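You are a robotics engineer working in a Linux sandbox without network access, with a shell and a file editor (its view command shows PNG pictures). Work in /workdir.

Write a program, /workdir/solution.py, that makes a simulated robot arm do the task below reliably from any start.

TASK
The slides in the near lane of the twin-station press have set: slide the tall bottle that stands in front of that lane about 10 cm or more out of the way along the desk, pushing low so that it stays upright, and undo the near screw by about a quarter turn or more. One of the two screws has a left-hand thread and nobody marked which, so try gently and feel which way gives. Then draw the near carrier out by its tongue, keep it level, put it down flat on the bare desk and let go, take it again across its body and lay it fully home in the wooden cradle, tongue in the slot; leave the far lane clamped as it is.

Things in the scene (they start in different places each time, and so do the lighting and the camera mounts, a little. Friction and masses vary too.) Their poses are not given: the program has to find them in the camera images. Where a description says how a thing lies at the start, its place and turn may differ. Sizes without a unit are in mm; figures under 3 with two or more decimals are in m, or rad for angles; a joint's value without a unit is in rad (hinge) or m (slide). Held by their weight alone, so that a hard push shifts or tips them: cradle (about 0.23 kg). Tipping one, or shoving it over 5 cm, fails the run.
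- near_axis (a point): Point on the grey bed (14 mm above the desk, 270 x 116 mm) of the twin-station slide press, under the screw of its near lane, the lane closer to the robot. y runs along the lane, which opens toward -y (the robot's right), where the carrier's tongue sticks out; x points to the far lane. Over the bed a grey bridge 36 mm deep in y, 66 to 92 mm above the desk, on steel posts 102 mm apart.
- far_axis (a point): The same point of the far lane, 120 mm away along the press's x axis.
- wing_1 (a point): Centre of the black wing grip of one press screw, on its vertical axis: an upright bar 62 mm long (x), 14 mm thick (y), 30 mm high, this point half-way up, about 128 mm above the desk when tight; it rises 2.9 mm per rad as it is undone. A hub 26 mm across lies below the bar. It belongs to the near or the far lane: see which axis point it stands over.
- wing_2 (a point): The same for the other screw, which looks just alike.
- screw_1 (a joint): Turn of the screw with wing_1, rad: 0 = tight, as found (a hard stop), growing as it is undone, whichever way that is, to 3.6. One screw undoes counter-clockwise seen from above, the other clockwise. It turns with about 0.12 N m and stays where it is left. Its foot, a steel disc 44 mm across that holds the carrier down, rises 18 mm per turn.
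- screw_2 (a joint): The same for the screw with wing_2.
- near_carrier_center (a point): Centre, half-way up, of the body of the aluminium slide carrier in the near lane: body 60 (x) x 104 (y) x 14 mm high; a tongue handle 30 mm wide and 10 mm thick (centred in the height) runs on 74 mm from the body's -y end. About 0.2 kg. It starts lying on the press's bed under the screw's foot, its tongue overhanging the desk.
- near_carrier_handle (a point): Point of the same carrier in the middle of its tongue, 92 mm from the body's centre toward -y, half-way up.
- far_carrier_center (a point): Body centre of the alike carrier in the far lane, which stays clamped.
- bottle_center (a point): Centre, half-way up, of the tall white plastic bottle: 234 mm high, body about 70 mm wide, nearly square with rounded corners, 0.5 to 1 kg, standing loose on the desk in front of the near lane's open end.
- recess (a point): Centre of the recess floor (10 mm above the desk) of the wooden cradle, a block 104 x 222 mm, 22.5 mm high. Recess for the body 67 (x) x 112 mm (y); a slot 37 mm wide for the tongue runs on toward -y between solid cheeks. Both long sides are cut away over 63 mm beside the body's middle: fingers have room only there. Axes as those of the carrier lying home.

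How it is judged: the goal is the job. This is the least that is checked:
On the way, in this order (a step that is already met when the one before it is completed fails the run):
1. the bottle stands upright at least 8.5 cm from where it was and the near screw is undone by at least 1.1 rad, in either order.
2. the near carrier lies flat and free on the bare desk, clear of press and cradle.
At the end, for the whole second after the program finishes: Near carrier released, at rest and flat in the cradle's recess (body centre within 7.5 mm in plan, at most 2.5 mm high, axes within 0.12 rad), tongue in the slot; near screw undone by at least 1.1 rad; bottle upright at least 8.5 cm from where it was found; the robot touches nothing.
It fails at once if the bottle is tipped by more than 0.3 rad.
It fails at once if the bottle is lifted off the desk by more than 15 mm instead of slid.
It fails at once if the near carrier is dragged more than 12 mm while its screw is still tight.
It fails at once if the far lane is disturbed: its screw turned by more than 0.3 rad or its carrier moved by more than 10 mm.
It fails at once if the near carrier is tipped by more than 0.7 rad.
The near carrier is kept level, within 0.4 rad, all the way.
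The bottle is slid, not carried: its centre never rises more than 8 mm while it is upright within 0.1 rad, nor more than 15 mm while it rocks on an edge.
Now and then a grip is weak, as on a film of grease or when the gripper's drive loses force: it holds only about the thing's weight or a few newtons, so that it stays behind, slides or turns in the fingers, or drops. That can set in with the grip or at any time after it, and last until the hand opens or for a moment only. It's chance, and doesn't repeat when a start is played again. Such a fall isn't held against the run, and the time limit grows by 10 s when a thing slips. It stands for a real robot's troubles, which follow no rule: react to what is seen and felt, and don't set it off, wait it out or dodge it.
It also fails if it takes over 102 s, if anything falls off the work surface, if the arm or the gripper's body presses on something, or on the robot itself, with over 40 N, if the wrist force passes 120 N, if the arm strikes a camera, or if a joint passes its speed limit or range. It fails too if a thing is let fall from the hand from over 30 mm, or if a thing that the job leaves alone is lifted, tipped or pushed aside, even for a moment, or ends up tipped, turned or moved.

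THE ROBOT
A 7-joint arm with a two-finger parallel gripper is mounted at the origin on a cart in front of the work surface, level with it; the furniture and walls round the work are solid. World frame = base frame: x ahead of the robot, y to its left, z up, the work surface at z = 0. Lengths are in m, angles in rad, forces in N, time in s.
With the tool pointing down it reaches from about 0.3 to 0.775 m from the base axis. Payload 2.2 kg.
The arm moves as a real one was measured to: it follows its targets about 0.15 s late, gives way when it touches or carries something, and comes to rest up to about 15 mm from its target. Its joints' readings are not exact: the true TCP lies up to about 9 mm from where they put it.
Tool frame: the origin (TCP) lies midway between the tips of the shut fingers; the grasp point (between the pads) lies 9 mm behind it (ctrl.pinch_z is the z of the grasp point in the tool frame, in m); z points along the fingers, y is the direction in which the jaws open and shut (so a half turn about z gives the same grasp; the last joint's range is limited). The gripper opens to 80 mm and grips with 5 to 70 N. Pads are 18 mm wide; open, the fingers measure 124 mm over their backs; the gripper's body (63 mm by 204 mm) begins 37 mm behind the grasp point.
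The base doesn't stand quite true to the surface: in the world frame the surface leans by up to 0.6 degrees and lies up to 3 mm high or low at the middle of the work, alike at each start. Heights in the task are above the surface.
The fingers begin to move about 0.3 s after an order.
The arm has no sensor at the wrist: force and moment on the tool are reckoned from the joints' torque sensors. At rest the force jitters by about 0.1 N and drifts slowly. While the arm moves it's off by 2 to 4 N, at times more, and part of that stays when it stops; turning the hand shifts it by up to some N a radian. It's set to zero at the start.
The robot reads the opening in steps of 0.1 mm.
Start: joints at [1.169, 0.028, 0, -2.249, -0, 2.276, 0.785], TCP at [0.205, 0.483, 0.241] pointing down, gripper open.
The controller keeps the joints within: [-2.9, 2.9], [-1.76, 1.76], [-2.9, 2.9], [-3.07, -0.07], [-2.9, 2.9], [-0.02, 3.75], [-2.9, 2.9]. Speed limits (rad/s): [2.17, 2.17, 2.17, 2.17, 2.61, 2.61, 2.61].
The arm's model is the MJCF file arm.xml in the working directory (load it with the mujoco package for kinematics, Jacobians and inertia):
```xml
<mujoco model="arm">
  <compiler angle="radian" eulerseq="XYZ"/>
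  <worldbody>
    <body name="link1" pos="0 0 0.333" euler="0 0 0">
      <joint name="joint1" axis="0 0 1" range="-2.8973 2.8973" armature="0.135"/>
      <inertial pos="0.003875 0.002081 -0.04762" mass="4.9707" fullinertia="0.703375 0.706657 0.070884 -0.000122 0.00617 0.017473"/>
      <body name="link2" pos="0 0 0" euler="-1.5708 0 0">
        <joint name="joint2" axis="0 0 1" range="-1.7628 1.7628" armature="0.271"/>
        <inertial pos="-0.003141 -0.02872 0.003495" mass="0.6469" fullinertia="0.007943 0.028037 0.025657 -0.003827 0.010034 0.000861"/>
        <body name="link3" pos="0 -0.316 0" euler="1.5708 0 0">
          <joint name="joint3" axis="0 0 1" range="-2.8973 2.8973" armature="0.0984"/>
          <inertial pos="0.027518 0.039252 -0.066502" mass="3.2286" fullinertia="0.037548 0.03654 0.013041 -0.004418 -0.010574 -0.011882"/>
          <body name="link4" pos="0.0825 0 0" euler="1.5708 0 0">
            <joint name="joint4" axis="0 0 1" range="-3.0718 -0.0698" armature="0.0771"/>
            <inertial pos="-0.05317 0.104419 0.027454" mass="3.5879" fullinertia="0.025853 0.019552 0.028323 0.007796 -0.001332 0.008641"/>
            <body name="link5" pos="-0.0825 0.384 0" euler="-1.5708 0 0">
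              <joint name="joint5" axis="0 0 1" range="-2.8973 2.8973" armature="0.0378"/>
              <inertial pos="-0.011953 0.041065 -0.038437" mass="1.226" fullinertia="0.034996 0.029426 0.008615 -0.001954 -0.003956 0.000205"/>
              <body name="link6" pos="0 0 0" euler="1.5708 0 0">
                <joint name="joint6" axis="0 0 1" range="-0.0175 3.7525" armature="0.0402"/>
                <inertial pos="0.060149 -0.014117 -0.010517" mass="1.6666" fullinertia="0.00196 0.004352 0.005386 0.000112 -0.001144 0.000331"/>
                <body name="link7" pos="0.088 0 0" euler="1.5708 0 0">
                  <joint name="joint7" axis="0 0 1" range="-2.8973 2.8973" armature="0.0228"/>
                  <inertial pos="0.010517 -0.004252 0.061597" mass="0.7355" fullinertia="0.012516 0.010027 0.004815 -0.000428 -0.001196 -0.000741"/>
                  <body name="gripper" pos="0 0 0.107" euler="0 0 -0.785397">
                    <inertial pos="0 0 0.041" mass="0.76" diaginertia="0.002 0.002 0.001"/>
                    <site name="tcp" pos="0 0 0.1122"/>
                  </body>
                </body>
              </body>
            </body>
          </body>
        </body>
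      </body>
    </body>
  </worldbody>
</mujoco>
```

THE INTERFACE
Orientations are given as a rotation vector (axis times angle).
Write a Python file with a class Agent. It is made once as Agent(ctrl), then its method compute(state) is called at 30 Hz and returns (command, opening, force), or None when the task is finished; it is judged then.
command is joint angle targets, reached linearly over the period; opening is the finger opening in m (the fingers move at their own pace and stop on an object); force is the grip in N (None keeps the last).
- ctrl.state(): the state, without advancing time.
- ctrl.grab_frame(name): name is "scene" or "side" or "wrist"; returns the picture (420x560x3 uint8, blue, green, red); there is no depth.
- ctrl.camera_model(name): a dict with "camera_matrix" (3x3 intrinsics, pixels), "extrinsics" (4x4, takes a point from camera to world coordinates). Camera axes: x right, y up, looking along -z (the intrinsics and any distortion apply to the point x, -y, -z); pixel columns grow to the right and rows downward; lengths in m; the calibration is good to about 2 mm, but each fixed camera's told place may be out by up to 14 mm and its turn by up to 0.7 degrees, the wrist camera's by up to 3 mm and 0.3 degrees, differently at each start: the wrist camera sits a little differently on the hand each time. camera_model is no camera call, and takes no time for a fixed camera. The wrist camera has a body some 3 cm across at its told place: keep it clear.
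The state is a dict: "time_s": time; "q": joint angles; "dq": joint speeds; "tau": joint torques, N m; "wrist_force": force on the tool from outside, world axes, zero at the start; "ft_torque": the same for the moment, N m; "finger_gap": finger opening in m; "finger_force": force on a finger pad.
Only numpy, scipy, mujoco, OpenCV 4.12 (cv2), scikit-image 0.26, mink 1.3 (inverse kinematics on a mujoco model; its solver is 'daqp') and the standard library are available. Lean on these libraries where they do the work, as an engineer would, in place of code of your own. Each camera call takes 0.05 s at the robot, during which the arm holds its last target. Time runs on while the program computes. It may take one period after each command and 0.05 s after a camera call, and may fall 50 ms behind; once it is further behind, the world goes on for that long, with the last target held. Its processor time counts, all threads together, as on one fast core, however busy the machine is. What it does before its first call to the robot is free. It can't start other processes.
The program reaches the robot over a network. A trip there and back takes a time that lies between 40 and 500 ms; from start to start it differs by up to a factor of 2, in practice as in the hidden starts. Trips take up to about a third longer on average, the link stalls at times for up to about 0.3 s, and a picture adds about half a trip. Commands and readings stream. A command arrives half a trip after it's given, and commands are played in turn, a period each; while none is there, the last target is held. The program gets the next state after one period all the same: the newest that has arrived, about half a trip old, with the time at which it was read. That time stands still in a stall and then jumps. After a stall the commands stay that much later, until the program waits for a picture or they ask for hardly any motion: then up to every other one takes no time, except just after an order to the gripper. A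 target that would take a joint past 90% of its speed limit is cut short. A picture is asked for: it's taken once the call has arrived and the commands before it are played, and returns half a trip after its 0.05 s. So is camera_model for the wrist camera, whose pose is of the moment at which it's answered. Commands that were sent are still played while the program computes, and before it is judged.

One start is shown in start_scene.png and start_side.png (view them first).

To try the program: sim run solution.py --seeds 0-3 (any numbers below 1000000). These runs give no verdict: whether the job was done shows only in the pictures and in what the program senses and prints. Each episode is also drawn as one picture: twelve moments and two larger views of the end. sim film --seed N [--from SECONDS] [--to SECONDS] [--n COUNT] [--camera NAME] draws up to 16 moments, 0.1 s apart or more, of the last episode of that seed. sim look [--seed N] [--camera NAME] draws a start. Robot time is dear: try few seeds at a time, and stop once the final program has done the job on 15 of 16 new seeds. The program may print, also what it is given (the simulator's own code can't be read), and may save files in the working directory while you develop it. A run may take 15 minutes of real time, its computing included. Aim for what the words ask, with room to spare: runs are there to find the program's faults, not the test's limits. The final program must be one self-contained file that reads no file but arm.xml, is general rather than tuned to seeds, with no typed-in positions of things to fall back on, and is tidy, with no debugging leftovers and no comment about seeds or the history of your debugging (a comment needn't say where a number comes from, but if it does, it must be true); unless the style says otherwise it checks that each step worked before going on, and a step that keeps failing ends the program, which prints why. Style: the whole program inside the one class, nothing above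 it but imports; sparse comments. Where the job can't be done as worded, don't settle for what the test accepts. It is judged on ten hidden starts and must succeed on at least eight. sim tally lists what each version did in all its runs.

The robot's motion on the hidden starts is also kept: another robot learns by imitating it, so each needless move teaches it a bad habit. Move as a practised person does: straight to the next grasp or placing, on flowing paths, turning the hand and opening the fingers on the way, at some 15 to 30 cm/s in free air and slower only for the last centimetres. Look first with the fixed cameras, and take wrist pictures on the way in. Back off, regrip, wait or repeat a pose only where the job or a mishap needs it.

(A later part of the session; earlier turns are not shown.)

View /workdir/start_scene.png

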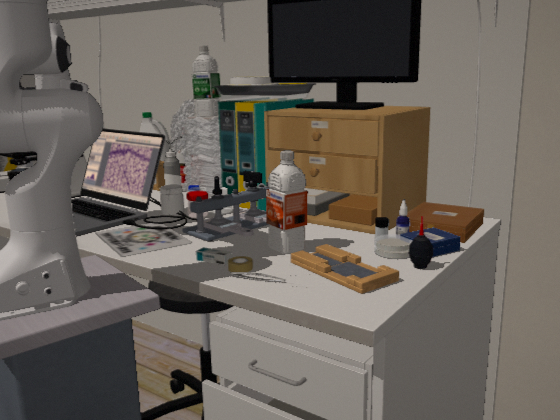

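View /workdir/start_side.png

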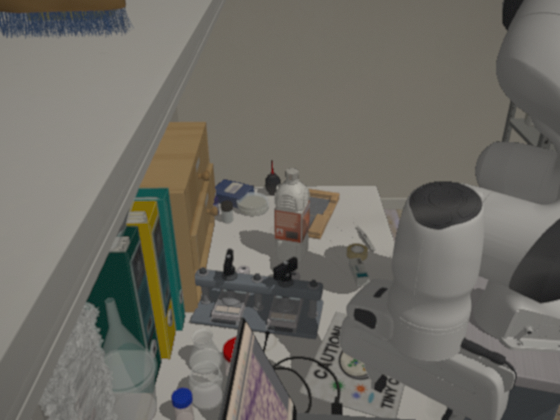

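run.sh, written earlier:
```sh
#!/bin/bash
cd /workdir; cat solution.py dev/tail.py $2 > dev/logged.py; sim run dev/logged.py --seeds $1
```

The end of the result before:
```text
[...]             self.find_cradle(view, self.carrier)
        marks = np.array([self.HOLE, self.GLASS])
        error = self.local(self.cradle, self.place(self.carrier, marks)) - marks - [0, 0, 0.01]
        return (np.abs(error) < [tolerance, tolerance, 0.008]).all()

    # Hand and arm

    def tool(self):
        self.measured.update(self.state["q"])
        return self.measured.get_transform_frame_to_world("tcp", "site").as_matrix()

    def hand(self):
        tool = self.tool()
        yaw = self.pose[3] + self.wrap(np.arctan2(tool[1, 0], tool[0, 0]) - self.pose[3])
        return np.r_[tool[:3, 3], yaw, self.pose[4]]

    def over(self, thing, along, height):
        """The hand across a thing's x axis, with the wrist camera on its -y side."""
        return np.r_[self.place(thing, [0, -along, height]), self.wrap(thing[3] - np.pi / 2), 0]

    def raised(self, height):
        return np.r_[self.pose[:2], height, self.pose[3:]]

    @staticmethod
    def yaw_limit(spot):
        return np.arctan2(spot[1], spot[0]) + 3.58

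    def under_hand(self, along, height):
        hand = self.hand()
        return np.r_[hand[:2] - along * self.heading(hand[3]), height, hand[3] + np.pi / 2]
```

View /workdir/pics/part_0_2.png

```bash
cd /workdir && cat solution.py; cat dev/run.sh; cat dev/sum.py; sim tally
```

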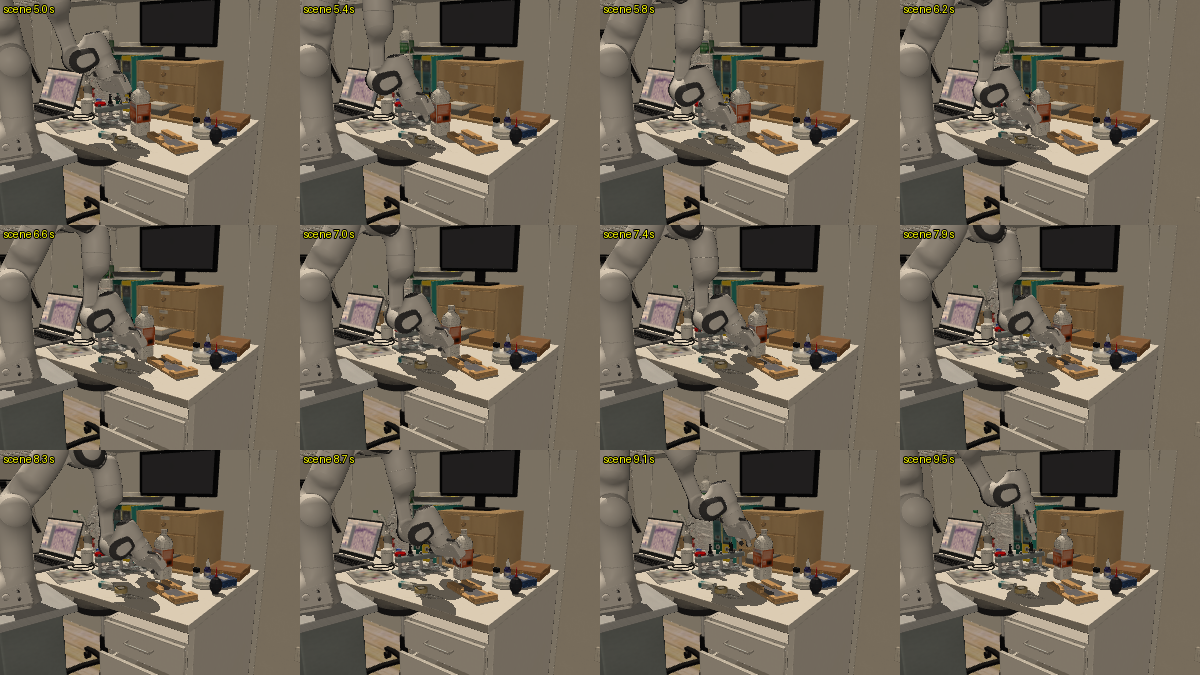

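```text
from collections import deque

import cv2
import mink
import mujoco
import numpy as np
from scipy.optimize import minimize
from scipy.spatial.transform import Rotation


class Agent:
    """Clears the near lane of the slide press and lays its carrier in the cradle.

    A thing's pose is (x, y, z of what it stands on, yaw). The hand's pose is (x, y, z, yaw, lean):
    yaw is the side the wrist camera is on, lean tips the fingers away from the robot's base.
    """

    PERIOD = 1 / 30
    FAST, NEAR = 0.2, 0.09
    TURN = 1.65
    TONGUE_GRIP, BODY_GRIP = 0.086, 0.015
    HOLE, GLASS = np.array([0, -0.113, 0.012]), np.array([0, -0.032, 0.013])

    # Approximate servo model, per joint and then at the tool.
    STIFFNESS = np.diag([39, 22, 42, 36, 35, 15.5, 2.3]), np.diag([410] * 3 + [7] * 3)
    DAMPING = np.diag([6, 6, 5.3, 4.4, 3, 1.3, 0.4]), np.diag([28] * 3 + [0.9] * 3)
    FRICTION = np.array([0.75, 0.7, 0.65, 0.8, 0.6, 0.8, 0.18])

    class Failed(Exception):
        pass

    def __init__(self, ctrl):
        cv2.setNumThreads(1)
        self.ctrl = ctrl
        self.model = mujoco.MjModel.from_xml_path("arm.xml")
        self.data = mujoco.MjData(self.model)
        self.planned, self.measured = mink.Configuration(self.model), mink.Configuration(self.model)
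        self.reach = mink.FrameTask("tcp", "site", position_cost=1.0, orientation_cost=0.3)
        self.elbow = mink.PostureTask(self.model, cost=[0, 0, 1, 0, 1, 0, 0])
        self.elbow.set_target(np.zeros(7))
        self.limits = [mink.ConfigurationLimit(self.model, min_distance_from_limits=0.05)]
        self.ranges = self.model.jnt_range.T + [[0.03], [-0.03]]
        self.trail = deque(maxlen=16)
        self.trim, self.sliding = np.zeros(7), np.zeros(7)
        self.force = np.zeros(3)
        self.load = self.borne = self.read_at = 0.0
        self.opening, self.grip = 0.08, 40.0
        self.build_shapes()
        self.steps = self.job()

    def compute(self, state):
        self.state = state
        self.force = (self.force + state["wrist_force"]) / 2
        try:
            return next(self.steps, None)
        except self.Failed as reason:
            print(f"Stopped: {reason}")
            return None

    def require(self, condition, reason):
        if not condition:
            raise self.Failed(reason)

    def job(self):
        self.planned.update(self.state["q"])
        self.data.qpos = self.state["q"]
        self.trail.extend([self.planned.q] * self.trail.maxlen)
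        self.pose = np.zeros(5)
        self.pose = self.hand()
        self.survey()
        self.calibrate_wrist_camera()
        yield from self.slide_bottle()
        yield from self.undo_screw()
        yield from self.draw_carrier()
        yield from self.cradle_carrier()
        print("Done: the bottle is aside, the near screw undone and its carrier home.")

    # First look

    def survey(self):
        side, scene = self.look("side"), self.look("scene")
        found = [self.fit(side, "label", self.turned(spot, -0.6, 0.7, 0.3), 0.06, size=160)
                 for spot in self.patches(side, "label", 0.105)]
        self.bottle = self.best("the bottle", 0.3, *found)
        behind = self.turned(self.bottle + [0, 0.22, 0, 0], -0.4, 0.41, 0.08)
        self.press = self.best("the press", 0.25, self.fit(side, "press", behind, 0.1))
        wing, _ = self.fit(side, "wing", self.turned(self.press, 0, np.pi, 0.2), 0.012, size=100)
        self.wing = np.r_[self.press[:3], wing[3] % np.pi]

        self.bottle_in_scene = self.best("the bottle", 0.3, self.fit(scene, "label", [self.bottle], 0.1, size=200))
        self.anchor(scene, self.bottle)
        found = [self.fit(scene, "cradle", self.turned(spot, 0, 2 * np.pi, 0.15), 0.02)
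                 for spot in self.patches(scene, "wood", 0.015)]
        self.cradle = self.best("the cradle", 0.45, *found)

    def anchor(self, scene, bottle):
        """Shifts the scene camera so that it sees the bottle's starting place where another camera did."""
        ray = self.bottle_in_scene[:3] + [0, 0, 0.105] - scene["origin"]
        shift = (bottle - self.bottle_in_scene)[:3]
        scene["origin"] += shift - ray * (ray @ shift) / (ray @ ray)

    def calibrate_wrist_camera(self):
        """Shifts the camera's told mount until the finger pads are seen where they are."""
        model = self.ctrl.camera_model("wrist")
        self.wrist_matrix = model["camera_matrix"]
        self.wrist_mount = np.linalg.inv(self.tool()) @ model["extrinsics"]
        view = self.make_view(self.ctrl.grab_frame("wrist"), self.wrist_matrix, self.wrist_mount)
        pads, match = self.fit(view, "pads", [np.zeros(4)], 0.008, free_height=True, free_yaw=False, size=450)
        if match > 0.4 and np.linalg.norm(pads) < 0.008:
            self.wrist_mount[:3, 3] -= pads[:3]

    # Bottle

    def slide_bottle(self):
        start = None
        for _ in range(3):
            angle, _ = self.plan_push(0.12)
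            self.opening = 0.032
            above = self.pushing(self.bottle[:2] - 0.1 * self.heading(angle), 0.2, angle)
            yield from self.move((above, self.FAST), bow=[0.02, 0, 0.03])
            view = yield from self.glance()
            seen = self.best("the bottle", 0.25, self.fit(view, "label", self.turned(self.bottle, -0.75, 0.8, 0.1), 0.05))
            least = 0.12 if start is None else 0.03
            if start is None:
                start = seen
                for thing in (self.press, self.wing, self.cradle):
                    thing[:2] += (seen - self.bottle)[:2]
                cradle, match = self.fit(view, "cradle", [self.cradle], 0.04)
                if match > 0.5:
                    self.cradle = cradle
            self.bottle = seen
            angle, distance = self.plan_push(least)
            yield from self.push(angle, distance)

            back = self.pose + np.r_[0.09 * self.heading(self.pose[3]), 0.175, 0, -0.2]
            self.opening = 0.05
            yield from self.move((back, self.FAST), (self.above_wing(), self.FAST))
            view = yield from self.glance("scene")
            self.anchor(view, start)
            midway = seen + np.r_[0.6 * distance * self.heading(angle), 0, 0]
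            found = self.fit(view, "label", self.turned(midway, -0.6, 0.7, 0.3), 0.1, size=220)
            self.bottle = self.best("the bottle upright after the push", 0.3, found)
            if np.linalg.norm((self.bottle - start)[:2]) > 0.1:
                return
        raise self.Failed("the bottle would not slide out of the way")

    def plan_push(self, least):
        """Direction and length of a push that frees the lane, veering from the press as far as the cradle allows."""
        across = self.press[0] + 0.162 - self.bottle[0]
        for angle in np.arange(-0.26, 0.31, 0.04):
            distance = np.clip(across / np.cos(angle), least, 0.165)
            path = self.bottle[:2] + np.linspace(0.3, 1, 8)[:, None] * distance * self.heading(angle)
            if np.linalg.norm(path[:, None] - self.cradle_ends()[:, :2], axis=2).min() > 0.06 - 0.12 * min(angle, 0):
                break
        return angle, distance

    def push(self, angle, distance):
        ahead = self.heading(angle)
        skew = self.wrap(self.bottle[3] - angle, np.pi / 2)
        face = self.bottle[:2] - 0.043 * ahead - 0.012 * np.sin(2 * skew) * self.heading(angle + np.pi / 2)
        start, end = (self.pushing(face + travel * ahead, 0.035, angle) for travel in (-0.03, distance))
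        free = self.force
        if (yield from self.move((start, 0.15), (end, 0.065), blend=0.25, until=lambda: np.linalg.norm(self.force - free) > 18)):
            self.pose = self.hand()
        yield from self.pause(0.1)

    def pushing(self, spot, height, angle):
        """Camera trailing and fingertips leading the gripper's body, as far as the last two joints allow."""
        return np.r_[spot, height, min(np.pi + angle, self.yaw_limit(spot)), min(1.2 * np.hypot(*spot) - 0.08, 0.58)]

    def cradle_ends(self):
        return self.place(self.cradle, [(x, y, 0) for x in np.linspace(-0.052, 0.052, 7) for y in (-0.144, 0.078)])

    # Screw

    def undo_screw(self):
        view = yield from self.glance()
        starts = self.turned(self.press, self.press[3] - 0.05, self.press[3] + 0.06, 0.05)
        self.press = self.best("the press's bridge", 0.35, self.fit(view, "bolts", starts, 0.025, free_height=True, size=360))
        self.wing[:3] = self.press[:3]
        tight = None
        for _ in range(5):
            starts = self.turned(self.wing, self.wing[3] - 0.75, self.wing[3] + 0.8, 0.15)
            self.wing[3] = self.best("the near screw's wing", 0.35, self.fit(view, "wing", starts, 0.01, size=220))[3]
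            tight = self.wing[3] if tight is None else tight
            undone = self.wing[3] - tight
            way = np.sign(undone) if abs(undone) > 0.2 else 0
            yield from self.descend(self.on_wing(tight, undone))
            if (yield from self.close(0.014, 45)):
                for trial, limit in ((1, 0.33), (-1, 0.48), (1, 0.6)):
                    if not way and (yield from self.screw_gives(trial, limit)):
                        way = trial
                if way:
                    yield from self.move((self.on_wing(tight, way * self.TURN), self.NEAR), spin=0.9, track=False,
                                         until=lambda: not self.holds(0.014) or abs(self.twist()) > 0.9)
                    yield from self.pause(0.35, track=False)
            undone = self.hand()[3] - tight
            done = self.holds(0.014) and abs(self.pose[3] - tight) > 1.45 and abs(undone) > 1.25
            yield from self.release(0.055, give=not done)
            if done:
                return
            if tight + undone > self.yaw_limit(self.press) - 0.1:
                tight -= np.pi
            self.wing[2:] = self.press[2] + 0.0029 * abs(undone), tight + undone
            yield from self.move((self.raised(0.18), self.FAST), (self.above_wing(), self.FAST))
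            view = yield from self.glance()
        raise self.Failed("the near screw would not come undone")

    def above_wing(self):
        return np.r_[self.wing[:2], 0.195, self.wing[3], 0]

    def on_wing(self, tight, turn):
        return np.r_[self.press[:3] + [0, 0, 0.122 + 0.0029 * abs(turn)], min(tight + turn, self.yaw_limit(self.press)), 0]

    def twist(self):
        return self.state["ft_torque"][2] - self.idle_twist

    def screw_gives(self, way, limit):
        """Twists slowly one way until the wing either follows or pushes back."""
        start = self.pose[3]
        for _ in range(75):
            if way * self.twist() < -limit or not self.holds(0.014):
                break
            if way * (self.hand()[3] - self.wing[3]) > 0.08:
                return True
            self.pose[3] += way * 0.1 * self.PERIOD
            yield self.command(track=False)
        self.pose[3] = start
        return False

    # Carrier, out of the press

    def draw_carrier(self):
        above = self.over(self.press, self.TONGUE_GRIP, 0.145)
        yield from self.move((self.raised(0.18), self.FAST), (above, self.FAST), blend=0.4)
        view = yield from self.glance()
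        self.carrier = self.find_tongue(view, [self.press + [0, 0, 0.014, 0]], 0.018)
        spot = self.parking_spot()
        for _ in range(4):
            # A carrier left half drawn dips its tongue toward the desk.
            height = np.interp(self.drawn(self.carrier), [0.04, 0.075], [0.0175, 0.005])
            yield from self.descend(self.over(np.r_[self.carrier[:2], self.press[2:]], self.TONGUE_GRIP, height))
            if (yield from self.close(0.03, 60)):
                self.load = 2.0
                height = self.hand()[2] - self.press[2] + 0.001
                out = self.over(self.press, self.TONGUE_GRIP + max(0.1, self.drawn(self.carrier)), height)
                parked = self.over(spot, self.TONGUE_GRIP, height)
                if not (yield from self.move((out, self.NEAR), (parked, 0.06), blend=0.6, until=lambda: not self.holds(0.03))):
                    yield from self.set_down(self.pose[2] - 0.015)
            left = self.under_hand(self.TONGUE_GRIP, self.press[2])
            yield from self.release(0.055)
            yield from self.move((self.over(left, 0.04, 0.095), self.FAST), bow=[0, 0, 0.012])
            self.opening = 0.08
            view = yield from self.glance()
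            self.carrier = self.find_tongue(view, [left, self.carrier * [1, 1, 0, 1] + left * [0, 0, 1, 0]], 0.02)
            if self.drawn(self.carrier) > (0.11 + self.drawn(spot)) / 2:
                self.carrier[3] = left[3]
                return
            self.carrier[2] += np.interp(self.drawn(self.carrier), [0.04, 0.075], [0.014, 0])
            self.carrier = self.find_tongue(view, [self.carrier], 0.025)
            self.opening = 0.055
        raise self.Failed("the carrier keeps slipping from the fingers in its lane")

    def drawn(self, carrier):
        return -self.local(self.press, carrier[:3])[1]

    def parking_spot(self):
        """Bare desk between the press and the cradle, with room for the gripper beside the bottle."""
        def merit(spot):
            from_bed = -self.local(self.press, self.place(spot, [(-0.03, 0.052, 0), (0.03, 0.052, 0)]))[:, 1].max() - 0.058
            from_cradle = np.linalg.norm(self.cradle_ends() - self.place(spot, self.HOLE * [1, 1, 0]), axis=1).min() - 0.015
            return min(from_bed, 1.5 * from_cradle) + 0.3 * spot[0]

        aside = np.clip(self.bottle[0] - 0.168 - self.press[0], -0.022, 0)
        offsets = [(x, y, 0) for x in np.linspace(aside, -0.022, 4) for y in np.linspace(-0.12, -0.153, 12)]
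        return max((np.r_[self.press[:3] + offset, 0] for offset in offsets), key=merit)

    def find_tongue(self, view, guesses, margin):
        return self.best("the carrier's tongue", 0.35, self.fit(view, "hole", guesses, margin, free_yaw=False, size=None))

    # Carrier, into the cradle

    def cradle_carrier(self):
        self.cradle[2] = self.press[2]
        for _ in range(5):
            yield from self.descend(self.over(self.carrier, self.BODY_GRIP, 0.005))
            seated = False
            if (yield from self.close(0.06, 60)):
                self.load = 2.0
                seated = yield from self.lay_in()
            held = self.holds(0.06)
            left = self.under_hand(self.BODY_GRIP, self.cradle[2] + 0.01)
            yield from self.release(0.08, give=held)
            lift = self.raised(max(self.pose[2], left[2] + 0.055))
            away = self.over(left, 0.055, 0.115) if held else self.over(left, 0.075, 0.18)
            yield from self.move((lift, self.FAST), (away, self.FAST), blend=0.6)
            view = yield from self.glance()
            self.carrier = self.find_tongue(view, [left], 0.025 if held else 0.07)
            if not held:
                self.carrier = self.find_fallen(view, self.carrier)
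< truncated lines 301-478 >
...en by this much from its lowest value."""
        lowest = self.force[2]

        def test():
            nonlocal lowest
            lowest = min(lowest, self.force[2])
            return self.force[2] - lowest > threshold
        return test

    def descend(self, goal):
        lined_up = goal + [0, 0, 0.028, 0, 0]
        if (yield from self.move((lined_up, 0.15), (goal, 0.045), until=self.bears(12))):
            self.pose = self.hand()

    def set_down(self, height):
        """Lowers the hand until what it holds bears on something, expected at about this height."""
        yield from self.move((self.raised(height + 0.004), 0.03), (self.raised(height - 0.011), 0.014), until=self.bears(4.5))
        yield from self.pause(0.1, track=False)

    def holds(self, width):
        return abs(self.state["finger_gap"] - width) < 0.004

    def close(self, width, force):
        self.opening, self.grip = 0.0, force
        start = self.state["finger_gap"]
        gap, since = start, self.state["time_s"]
        for _ in range(75):
            free = gap > width + 0.008
            if free:
                self.idle_twist = self.state["ft_torque"][2]
            yield self.command(track=free)
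            if abs(self.state["finger_gap"] - gap) > 0.0003:
                gap, since = self.state["finger_gap"], self.state["time_s"]
            elif gap < start - 0.003 and self.state["time_s"] - since > 0.08:
                break
        return self.holds(width)

    def release(self, opening, give=True):
        """Opens the fingers; with `give`, the arm first stops pressing toward its target."""
        loose = min(self.state["finger_gap"] + 0.004, opening - 0.003)
        self.opening, self.load = opening, 0.0
        if give:
            yield from self.move((self.hand(), self.NEAR), track=False)
        for _ in range(60):
            if self.state["finger_gap"] > loose:
                return
            yield self.command(track=False)
        raise self.Failed("the gripper does not open")

    # Geometry

    @staticmethod
    def wrap(angle, period=2 * np.pi):
        return (angle + period / 2) % period - period / 2

    @staticmethod
    def heading(angle):
        return np.array([np.cos(angle), np.sin(angle)])

    @staticmethod
    def place(pose, points):
        c, s = np.cos(pose[3]), np.sin(pose[3])
        return np.asarray(points) @ np.array([[c, s, 0], [-s, c, 0], [0, 0, 1]]) + pose[:3]

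    def local(self, pose, points):
        return self.place(np.array([0, 0, 0, -pose[3]]), points - pose[:3])

    @staticmethod
    def turned(spot, first, last, step):
        return [np.r_[spot[:3], yaw] for yaw in np.arange(first, last, step)]

    def build_shapes(self):
        """Each shape is an image feature and convex parts (sizes in mm) with their shades, in painting order."""
        def box(x0, x1, y0, y1, z0, z1):
            return np.array([(x, y, z) for x in (x0, x1) for y in (y0, y1) for z in (z0, z1)]) / 1000

        def disc(radius, x, y, z0, z1):
            rim = (x, y) + radius * self.heading(np.arange(12) * np.pi / 6).T
            return np.array([(*point, z) for point in rim for z in (z0, z1)]) / 1000

        bar = np.vstack([box(-31, 31, -4, 4, 116, 140), box(-28, 28, -7, 7, 116, 140), box(-28, 28, -4, 4, 113, 143)])
        bed = [(box(-75, 195, -58, 58, 0, 14), 0.7)] + [(box(x - 30, x + 30, -52, 52, 14, 28), 0.2) for x in (0, 120)]
        bridge = [(box(-75, 195, -18, 18, 66, 92), 1)] + [(disc(7, x, 0, 93, 100), 2.5) for x in (-60, 60, 180)]
        hubs = [(disc(13, x, 0, 93, 125), 2) for x in (0, 120)]
        bolts = [part for x in (-60, 60) for part in ((disc(11.5, x, 0, 92, 93.5), -0.5), (disc(8, x, 0, 93.5, 100), 1))]
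        floor = [(box(-52, 52, -144, 78, 0, 10), 1), (box(-32.5, 32.5, -50.5, 50.5, 10, 10), 0), (box(-17, 17, -135, -53, 10, 10), 0)]
        walls = [(box(side * x, side * 52, y0, y1, 10, 22), 1) for side in (-1, 1)
                 for x, y0, y1 in ((18.5, -144, -56), (33.5, -56, -31.5), (33.5, 31.5, 56), (0, 56, 78))]
        label = [(box(-33.5, 33.5, -33.5, 33.5, z0, z1), shade) for z0, z1, shade in ((64, 130, 1), (130, 146, 0.6), (146, 146, 0))]
        body = np.vstack([box(-30, 30, -51, 51, 1, 13), box(-29, 29, -52, 52, 1, 13), box(-29, 29, -51, 51, 0, 14)])
        pad = np.array([(8, 40.6, 0), (8, 51.5, 0), (-7.5, 61.5, 0), (-11.5, 42, 0), (-3.5, 40.3, 0)]) / 1000
        self.shapes = {
            "label": ("label", label),
            "wing": ("dark", [(bar, 1), (disc(13, 0, 0, 101, 113), 1)]),
            "press": ("dark", bed + bridge + hubs),
            "bolts": ("dark", bolts),
            "cradle": ("wood", floor + walls),
            "carrier": ("wood", [(body, -1), (box(-15, 15, -111, -52, 3, 11), -1)]),
            "hole": ("dark", [(disc(5.3, 0, -113, 12, 12), 1)]),
            "glass": ("glass", [(box(-25.7, 25.7, -40.5, -23.5, 13, 13), 1)]),
            "pads": ("dark", [(pad * [1, side, 1], 1) for side in (-1, 1)]),
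        }
        self.carrier_outline = [box(-33, 33, -55, 55, 0, 15), box(-18, 18, -129, -52, 2, 12)]

    # Vision

    def glance(self, camera="wrist"):
        while np.abs(self.data.qvel).max() > 0.03:
            yield self.command()
        return self.look(camera)

    def look(self, camera):
        image = self.ctrl.grab_frame(camera)
        self.state = self.ctrl.state()
        self.trail.extend([self.trail[-1]] * self.trail.maxlen)
        if camera != "wrist":
            model = self.ctrl.camera_model(camera)
            return self.make_view(image, model["camera_matrix"], model["extrinsics"])
        view = self.make_view(image, self.wrist_matrix, self.tool() @ self.wrist_mount)
        inside = self.state["finger_gap"] / 2 - 0.004
        tips = (self.tool() @ [[0.012, 0.012], [-inside, inside], [0, 0], [1, 1]])[:3].T
        (left, top), (right, _) = self.project(view, tips).astype(int)
        view["valid"][top:, :left] = view["valid"][top:, right:] = 0
        return view

    @staticmethod
    def make_view(image, matrix, pose):
        # Balancing on the warmer greys keeps shaded surfaces from passing for wood or label.
        pixels = image[::4, ::4].reshape(-1, 3) + 1.0
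        tints = pixels / pixels[:, 1:2]
        tints = tints[(np.ptp(tints, axis=1) < 0.33) & (pixels[:, 1] > 30)]
        white = np.median(tints[tints[:, 2] >= np.median(tints[:, 2])], axis=0) * np.percentile(pixels[:, 1], 90)
        return {"colour": image / white.astype(np.float32), "valid": np.ones(image.shape[:2], np.float32),
                "origin": pose[:3, 3].copy(), "focal": matrix[0, 0], "lens": matrix @ np.diag([1, -1, -1]) @ pose[:3, :3].T}

    @staticmethod
    def project(view, points):
        rays = (points - view["origin"]) @ view["lens"].T
        return rays[..., :2] / np.maximum(rays[..., 2:], 0.01)

    @staticmethod
    def unproject(view, pixel, height):
        ray = np.linalg.solve(view["lens"], [*pixel, 1])
        return view["origin"] + ray * (height - view["origin"][2]) / ray[2]

    @staticmethod
    def feature(colour, kind):
        blue, green, red = cv2.split(colour)
        if kind == "dark":
            return -np.log((blue + green + red) / 3 + 0.1)
        if kind == "glass":
            return 5 * np.maximum(cv2.GaussianBlur((green - red) / (green + 0.2), (0, 0), 1), -0.02)
        warmth = (red - blue) / (red + 0.15)
        redness = (red - green) / np.maximum(red - blue, 0.03)
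        if kind == "wood":
            return 0.4 * np.clip(np.minimum((warmth - 0.1) / 0.2, (0.75 - redness) / 0.1), 0, 1)
        label = np.clip(np.minimum((warmth - 0.08) / 0.1, (redness - 0.62) / 0.1), 0, 1)
        return 0.4 * cv2.morphologyEx(label, cv2.MORPH_CLOSE, np.ones((5, 5)))

    def patches(self, view, kind, height):
        """Places within the arm's reach under hand-sized patches of a colour."""
        _, _, stats, centres = cv2.connectedComponentsWithStats((self.feature(view["colour"], kind) > 0.2).astype(np.uint8))
        for area, centre in zip(stats[1:, cv2.CC_STAT_AREA], centres[1:]):
            if area > 200:
                point = self.unproject(view, centre, height)
                width = np.sqrt(area) * view["lens"][2] @ (point - view["origin"]) / view["focal"]
                if 0.04 < width < 0.15 and point[0] > 0 and 0.3 < np.hypot(*point[:2]) < 0.8:
                    yield np.r_[point[:2], 0]

    def best(self, name, least, *found):
        pose, match = max(found, key=lambda item: item[1], default=(None, 0))
        self.require(match > least, f"cannot see {name}")
        return pose

    def fit(self, view, name, starts, margin, free_height=False, free_yaw=True, size=280):
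        """The pose at which a shape's painted edges best agree with the picture's, and that agreement (at most 1)."""
        kind, shape = self.shapes[name]
        points = np.vstack([part for part, _ in shape])
        ends = np.cumsum([0] + [len(part) for part, _ in shape])
        around = np.vstack([self.place(start, points) for start in starts])[:, None]
        pixels = self.project(view, around + margin * np.array([(1, 1, 0), (1, -1, 0), (-1, 1, 0), (-1, -1, 0)]))
        limit = np.array(view["valid"].shape[::-1])
        low = np.clip(pixels.min((0, 1)), 0, limit - 16).astype(int)
        high = np.clip(pixels.max((0, 1)), low + 16, limit).astype(int)
        window = np.s_[low[1]:high[1], low[0]:high[0]]
        size = size or max(high - low)
        zoom = size / max(high - low)
        feature = cv2.GaussianBlur(self.feature(view["colour"][window], kind), (0, 0), 0.6)
        down, right = np.gradient(feature)
        normals = np.dstack([right, down]) / np.sqrt(right ** 2 + down ** 2 + 0.05 ** 2)[..., None]
        valid = np.pad(cv2.resize(view["valid"][window], None, fx=zoom, fy=zoom)[2:-2, 2:-2], 2)
        normals = cv2.resize(normals, None, fx=zoom, fy=zoom) * valid[..., None]

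        # By the divergence theorem, summing this over a painted shape scores its edges.
        def flux(blur):
            smooth = cv2.GaussianBlur(normals, (0, 0), blur) * valid[..., None]
            return -np.gradient(smooth[..., 0], axis=1) - np.gradient(smooth[..., 1], axis=0)

        def paint(pose):
            canvas = np.zeros(valid.shape, np.float32)
            corners = (((self.project(view, self.place(pose, points)) - low + 0.5) * zoom - 0.5) * 16).astype(np.int32)
            for (_, shade), first, last in zip(shape, ends, ends[1:]):
                cv2.fillConvexPoly(canvas, cv2.convexHull(corners[first:last]), shade, shift=4)
            return canvas

        def score(pose, field):
            return np.einsum("ij,ij", paint(pose), field)

        def slide(start):
            canvas = paint(start)
            x, y, width, height = cv2.boundingRect((canvas != 0).astype(np.uint8))
            if not width:
                return start
            border = size // 10
            corner = cv2.minMaxLoc(cv2.matchTemplate(np.pad(coarse, border), canvas[y:y + height, x:x + width], cv2.TM_CCORR))[3]
            pixel = low + np.array([x + width / 2, y + height / 2]) / zoom
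            shift = (np.array(corner) - border - (x, y)) / zoom
            return start + np.r_[self.unproject(view, pixel + shift, level) - self.unproject(view, pixel, level), 0]

        coarse, fine = flux(3.5), flux(1.2)
        if kind == "wood":
            coarse += 0.3 * (cv2.resize(feature, None, fx=zoom, fy=zoom) - 0.2) * valid
        level = starts[0][2] + points[:, 2].mean()
        # Height is varied along the line of sight, which changes only the shape's apparent size.
        sight = np.r_[self.unproject(view, (low + high) / 2, level) - view["origin"], 0]
        starts = [start + depth * sight for start in starts for depth in ((-0.06, -0.03, 0, 0.03, 0.06) if free_height else (0,))]
        pose = max(starts + [slide(start) for start in starts], key=lambda start: score(start, coarse))
        pose = max((pose, slide(pose)), key=lambda start: score(start, coarse))
        step = 3 * np.linalg.norm(sight) / (zoom * view["focal"])
        basis = np.array([(step, 0, 0, 0), (0, step, 0, 0), 0.02 * sight, (0, 0, 0, 0.05)])[[True, True, free_height, free_yaw]]
        simplex = np.vstack([np.zeros(len(basis)), np.eye(len(basis))])
        for field, scale in ((coarse, 1.5), (coarse, -0.8), (fine, 0.4)):
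            options = {"initial_simplex": simplex * scale, "xatol": 0.1 * abs(scale), "fatol": np.inf, "maxfev": 120}
            result = minimize(lambda change: -score(pose + change @ basis, field), simplex[0], method="Nelder-Mead", options=options)
            pose = pose + result.x @ basis
        down, right = np.gradient(cv2.GaussianBlur(paint(pose), (0, 0), 0.7))
        agreement = (right * normals[..., 0] + down * normals[..., 1]).sum()
        return pose, agreement / max((np.hypot(right, down) * valid).sum(), 80)
#!/bin/bash
cd /workdir; cat solution.py dev/tail.py $2 > dev/logged.py; sim run dev/logged.py --seeds $1
from rep import *
ims=[]
for k in range(int(sys.argv[1]),int(sys.argv[2])+1):
    d=load(k);print('--- r',k,' '.join(f'{f[2]}:{f[7]:.2f}' for f in d['fits']))
    print('\n'.join('   '+e for e in d['ev'] if any(w in e for w in ('close','touch','HOME','spot','gives',' carrier ','INJECT','angle','fit 8 '))))
    L=d['log'];mz=[l[0]['ft_torque'][2] for l in L if 'screw_gives' in l[5]]
    if mz: print('   twist',np.round([min(mz)-mz[0],max(mz)-mz[0]],2),'settle',sum('settle' in l[5] for l in L),'q6max %.3f q4min %.3f q7'%(max(l[0]['q'][5] for l in L),min(l[0]['q'][3] for l in L)),np.percentile([l[0]['q'][6] for l in L],[0,100]).round(2))
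    w=drawn(d);w=w[3:5]+w[-4:];ims+=[cv2.resize(x,(320,240),interpolation=cv2.INTER_AREA) for x in w]
tile(ims,6)
version 1, dev/probe0.py: 12 runs, on seeds 0-11; peak wrist force 0 N, highest fall 0 mm, largest shift of a thing to be left alone 0 mm
version 2, dev/probe1.py: 1 runs, on seeds 0; peak wrist force 2 N, highest fall 0 mm, largest shift of a thing to be left alone 0 mm
version 3, dev/logged.py: 1 runs, on seeds 0; peak wrist force 20 N, highest fall 11 mm, largest shift of a thing to be left alone 0 mm
version 4, dev/logged.py: 2 runs, on seeds 1,3; peak wrist force 5 N, highest fall 0 mm, largest shift of a thing to be left alone 0 mm
version 5, dev/logged.py: 1 runs, on seeds 3; peak wrist force 14 N, highest fall 0 mm, largest shift of a thing to be left alone 0 mm
version 6, dev/logged.py: 4 runs, on seeds 8-11; peak wrist force 16 N, highest fall 1 mm, largest shift of a thing to be left alone 0 mm
version 7, dev/logged.py: 4 runs, on seeds 10-13; peak wrist force 14 N, highest fall 0 mm, largest shift of a thing to be left alone 0 mm
version 8, dev/logged.py: 1 runs, on seeds 11; peak wrist force 14 N, highest fall 15 mm, largest shift of a thing to be left alone 0 mm
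version 9, dev/logged.py: 1 runs, on seeds 2; peak wrist force 16 N, highest fall 11 mm, largest shift of a thing to be left alone 0 mm
The program as it stands hasn't run.
```

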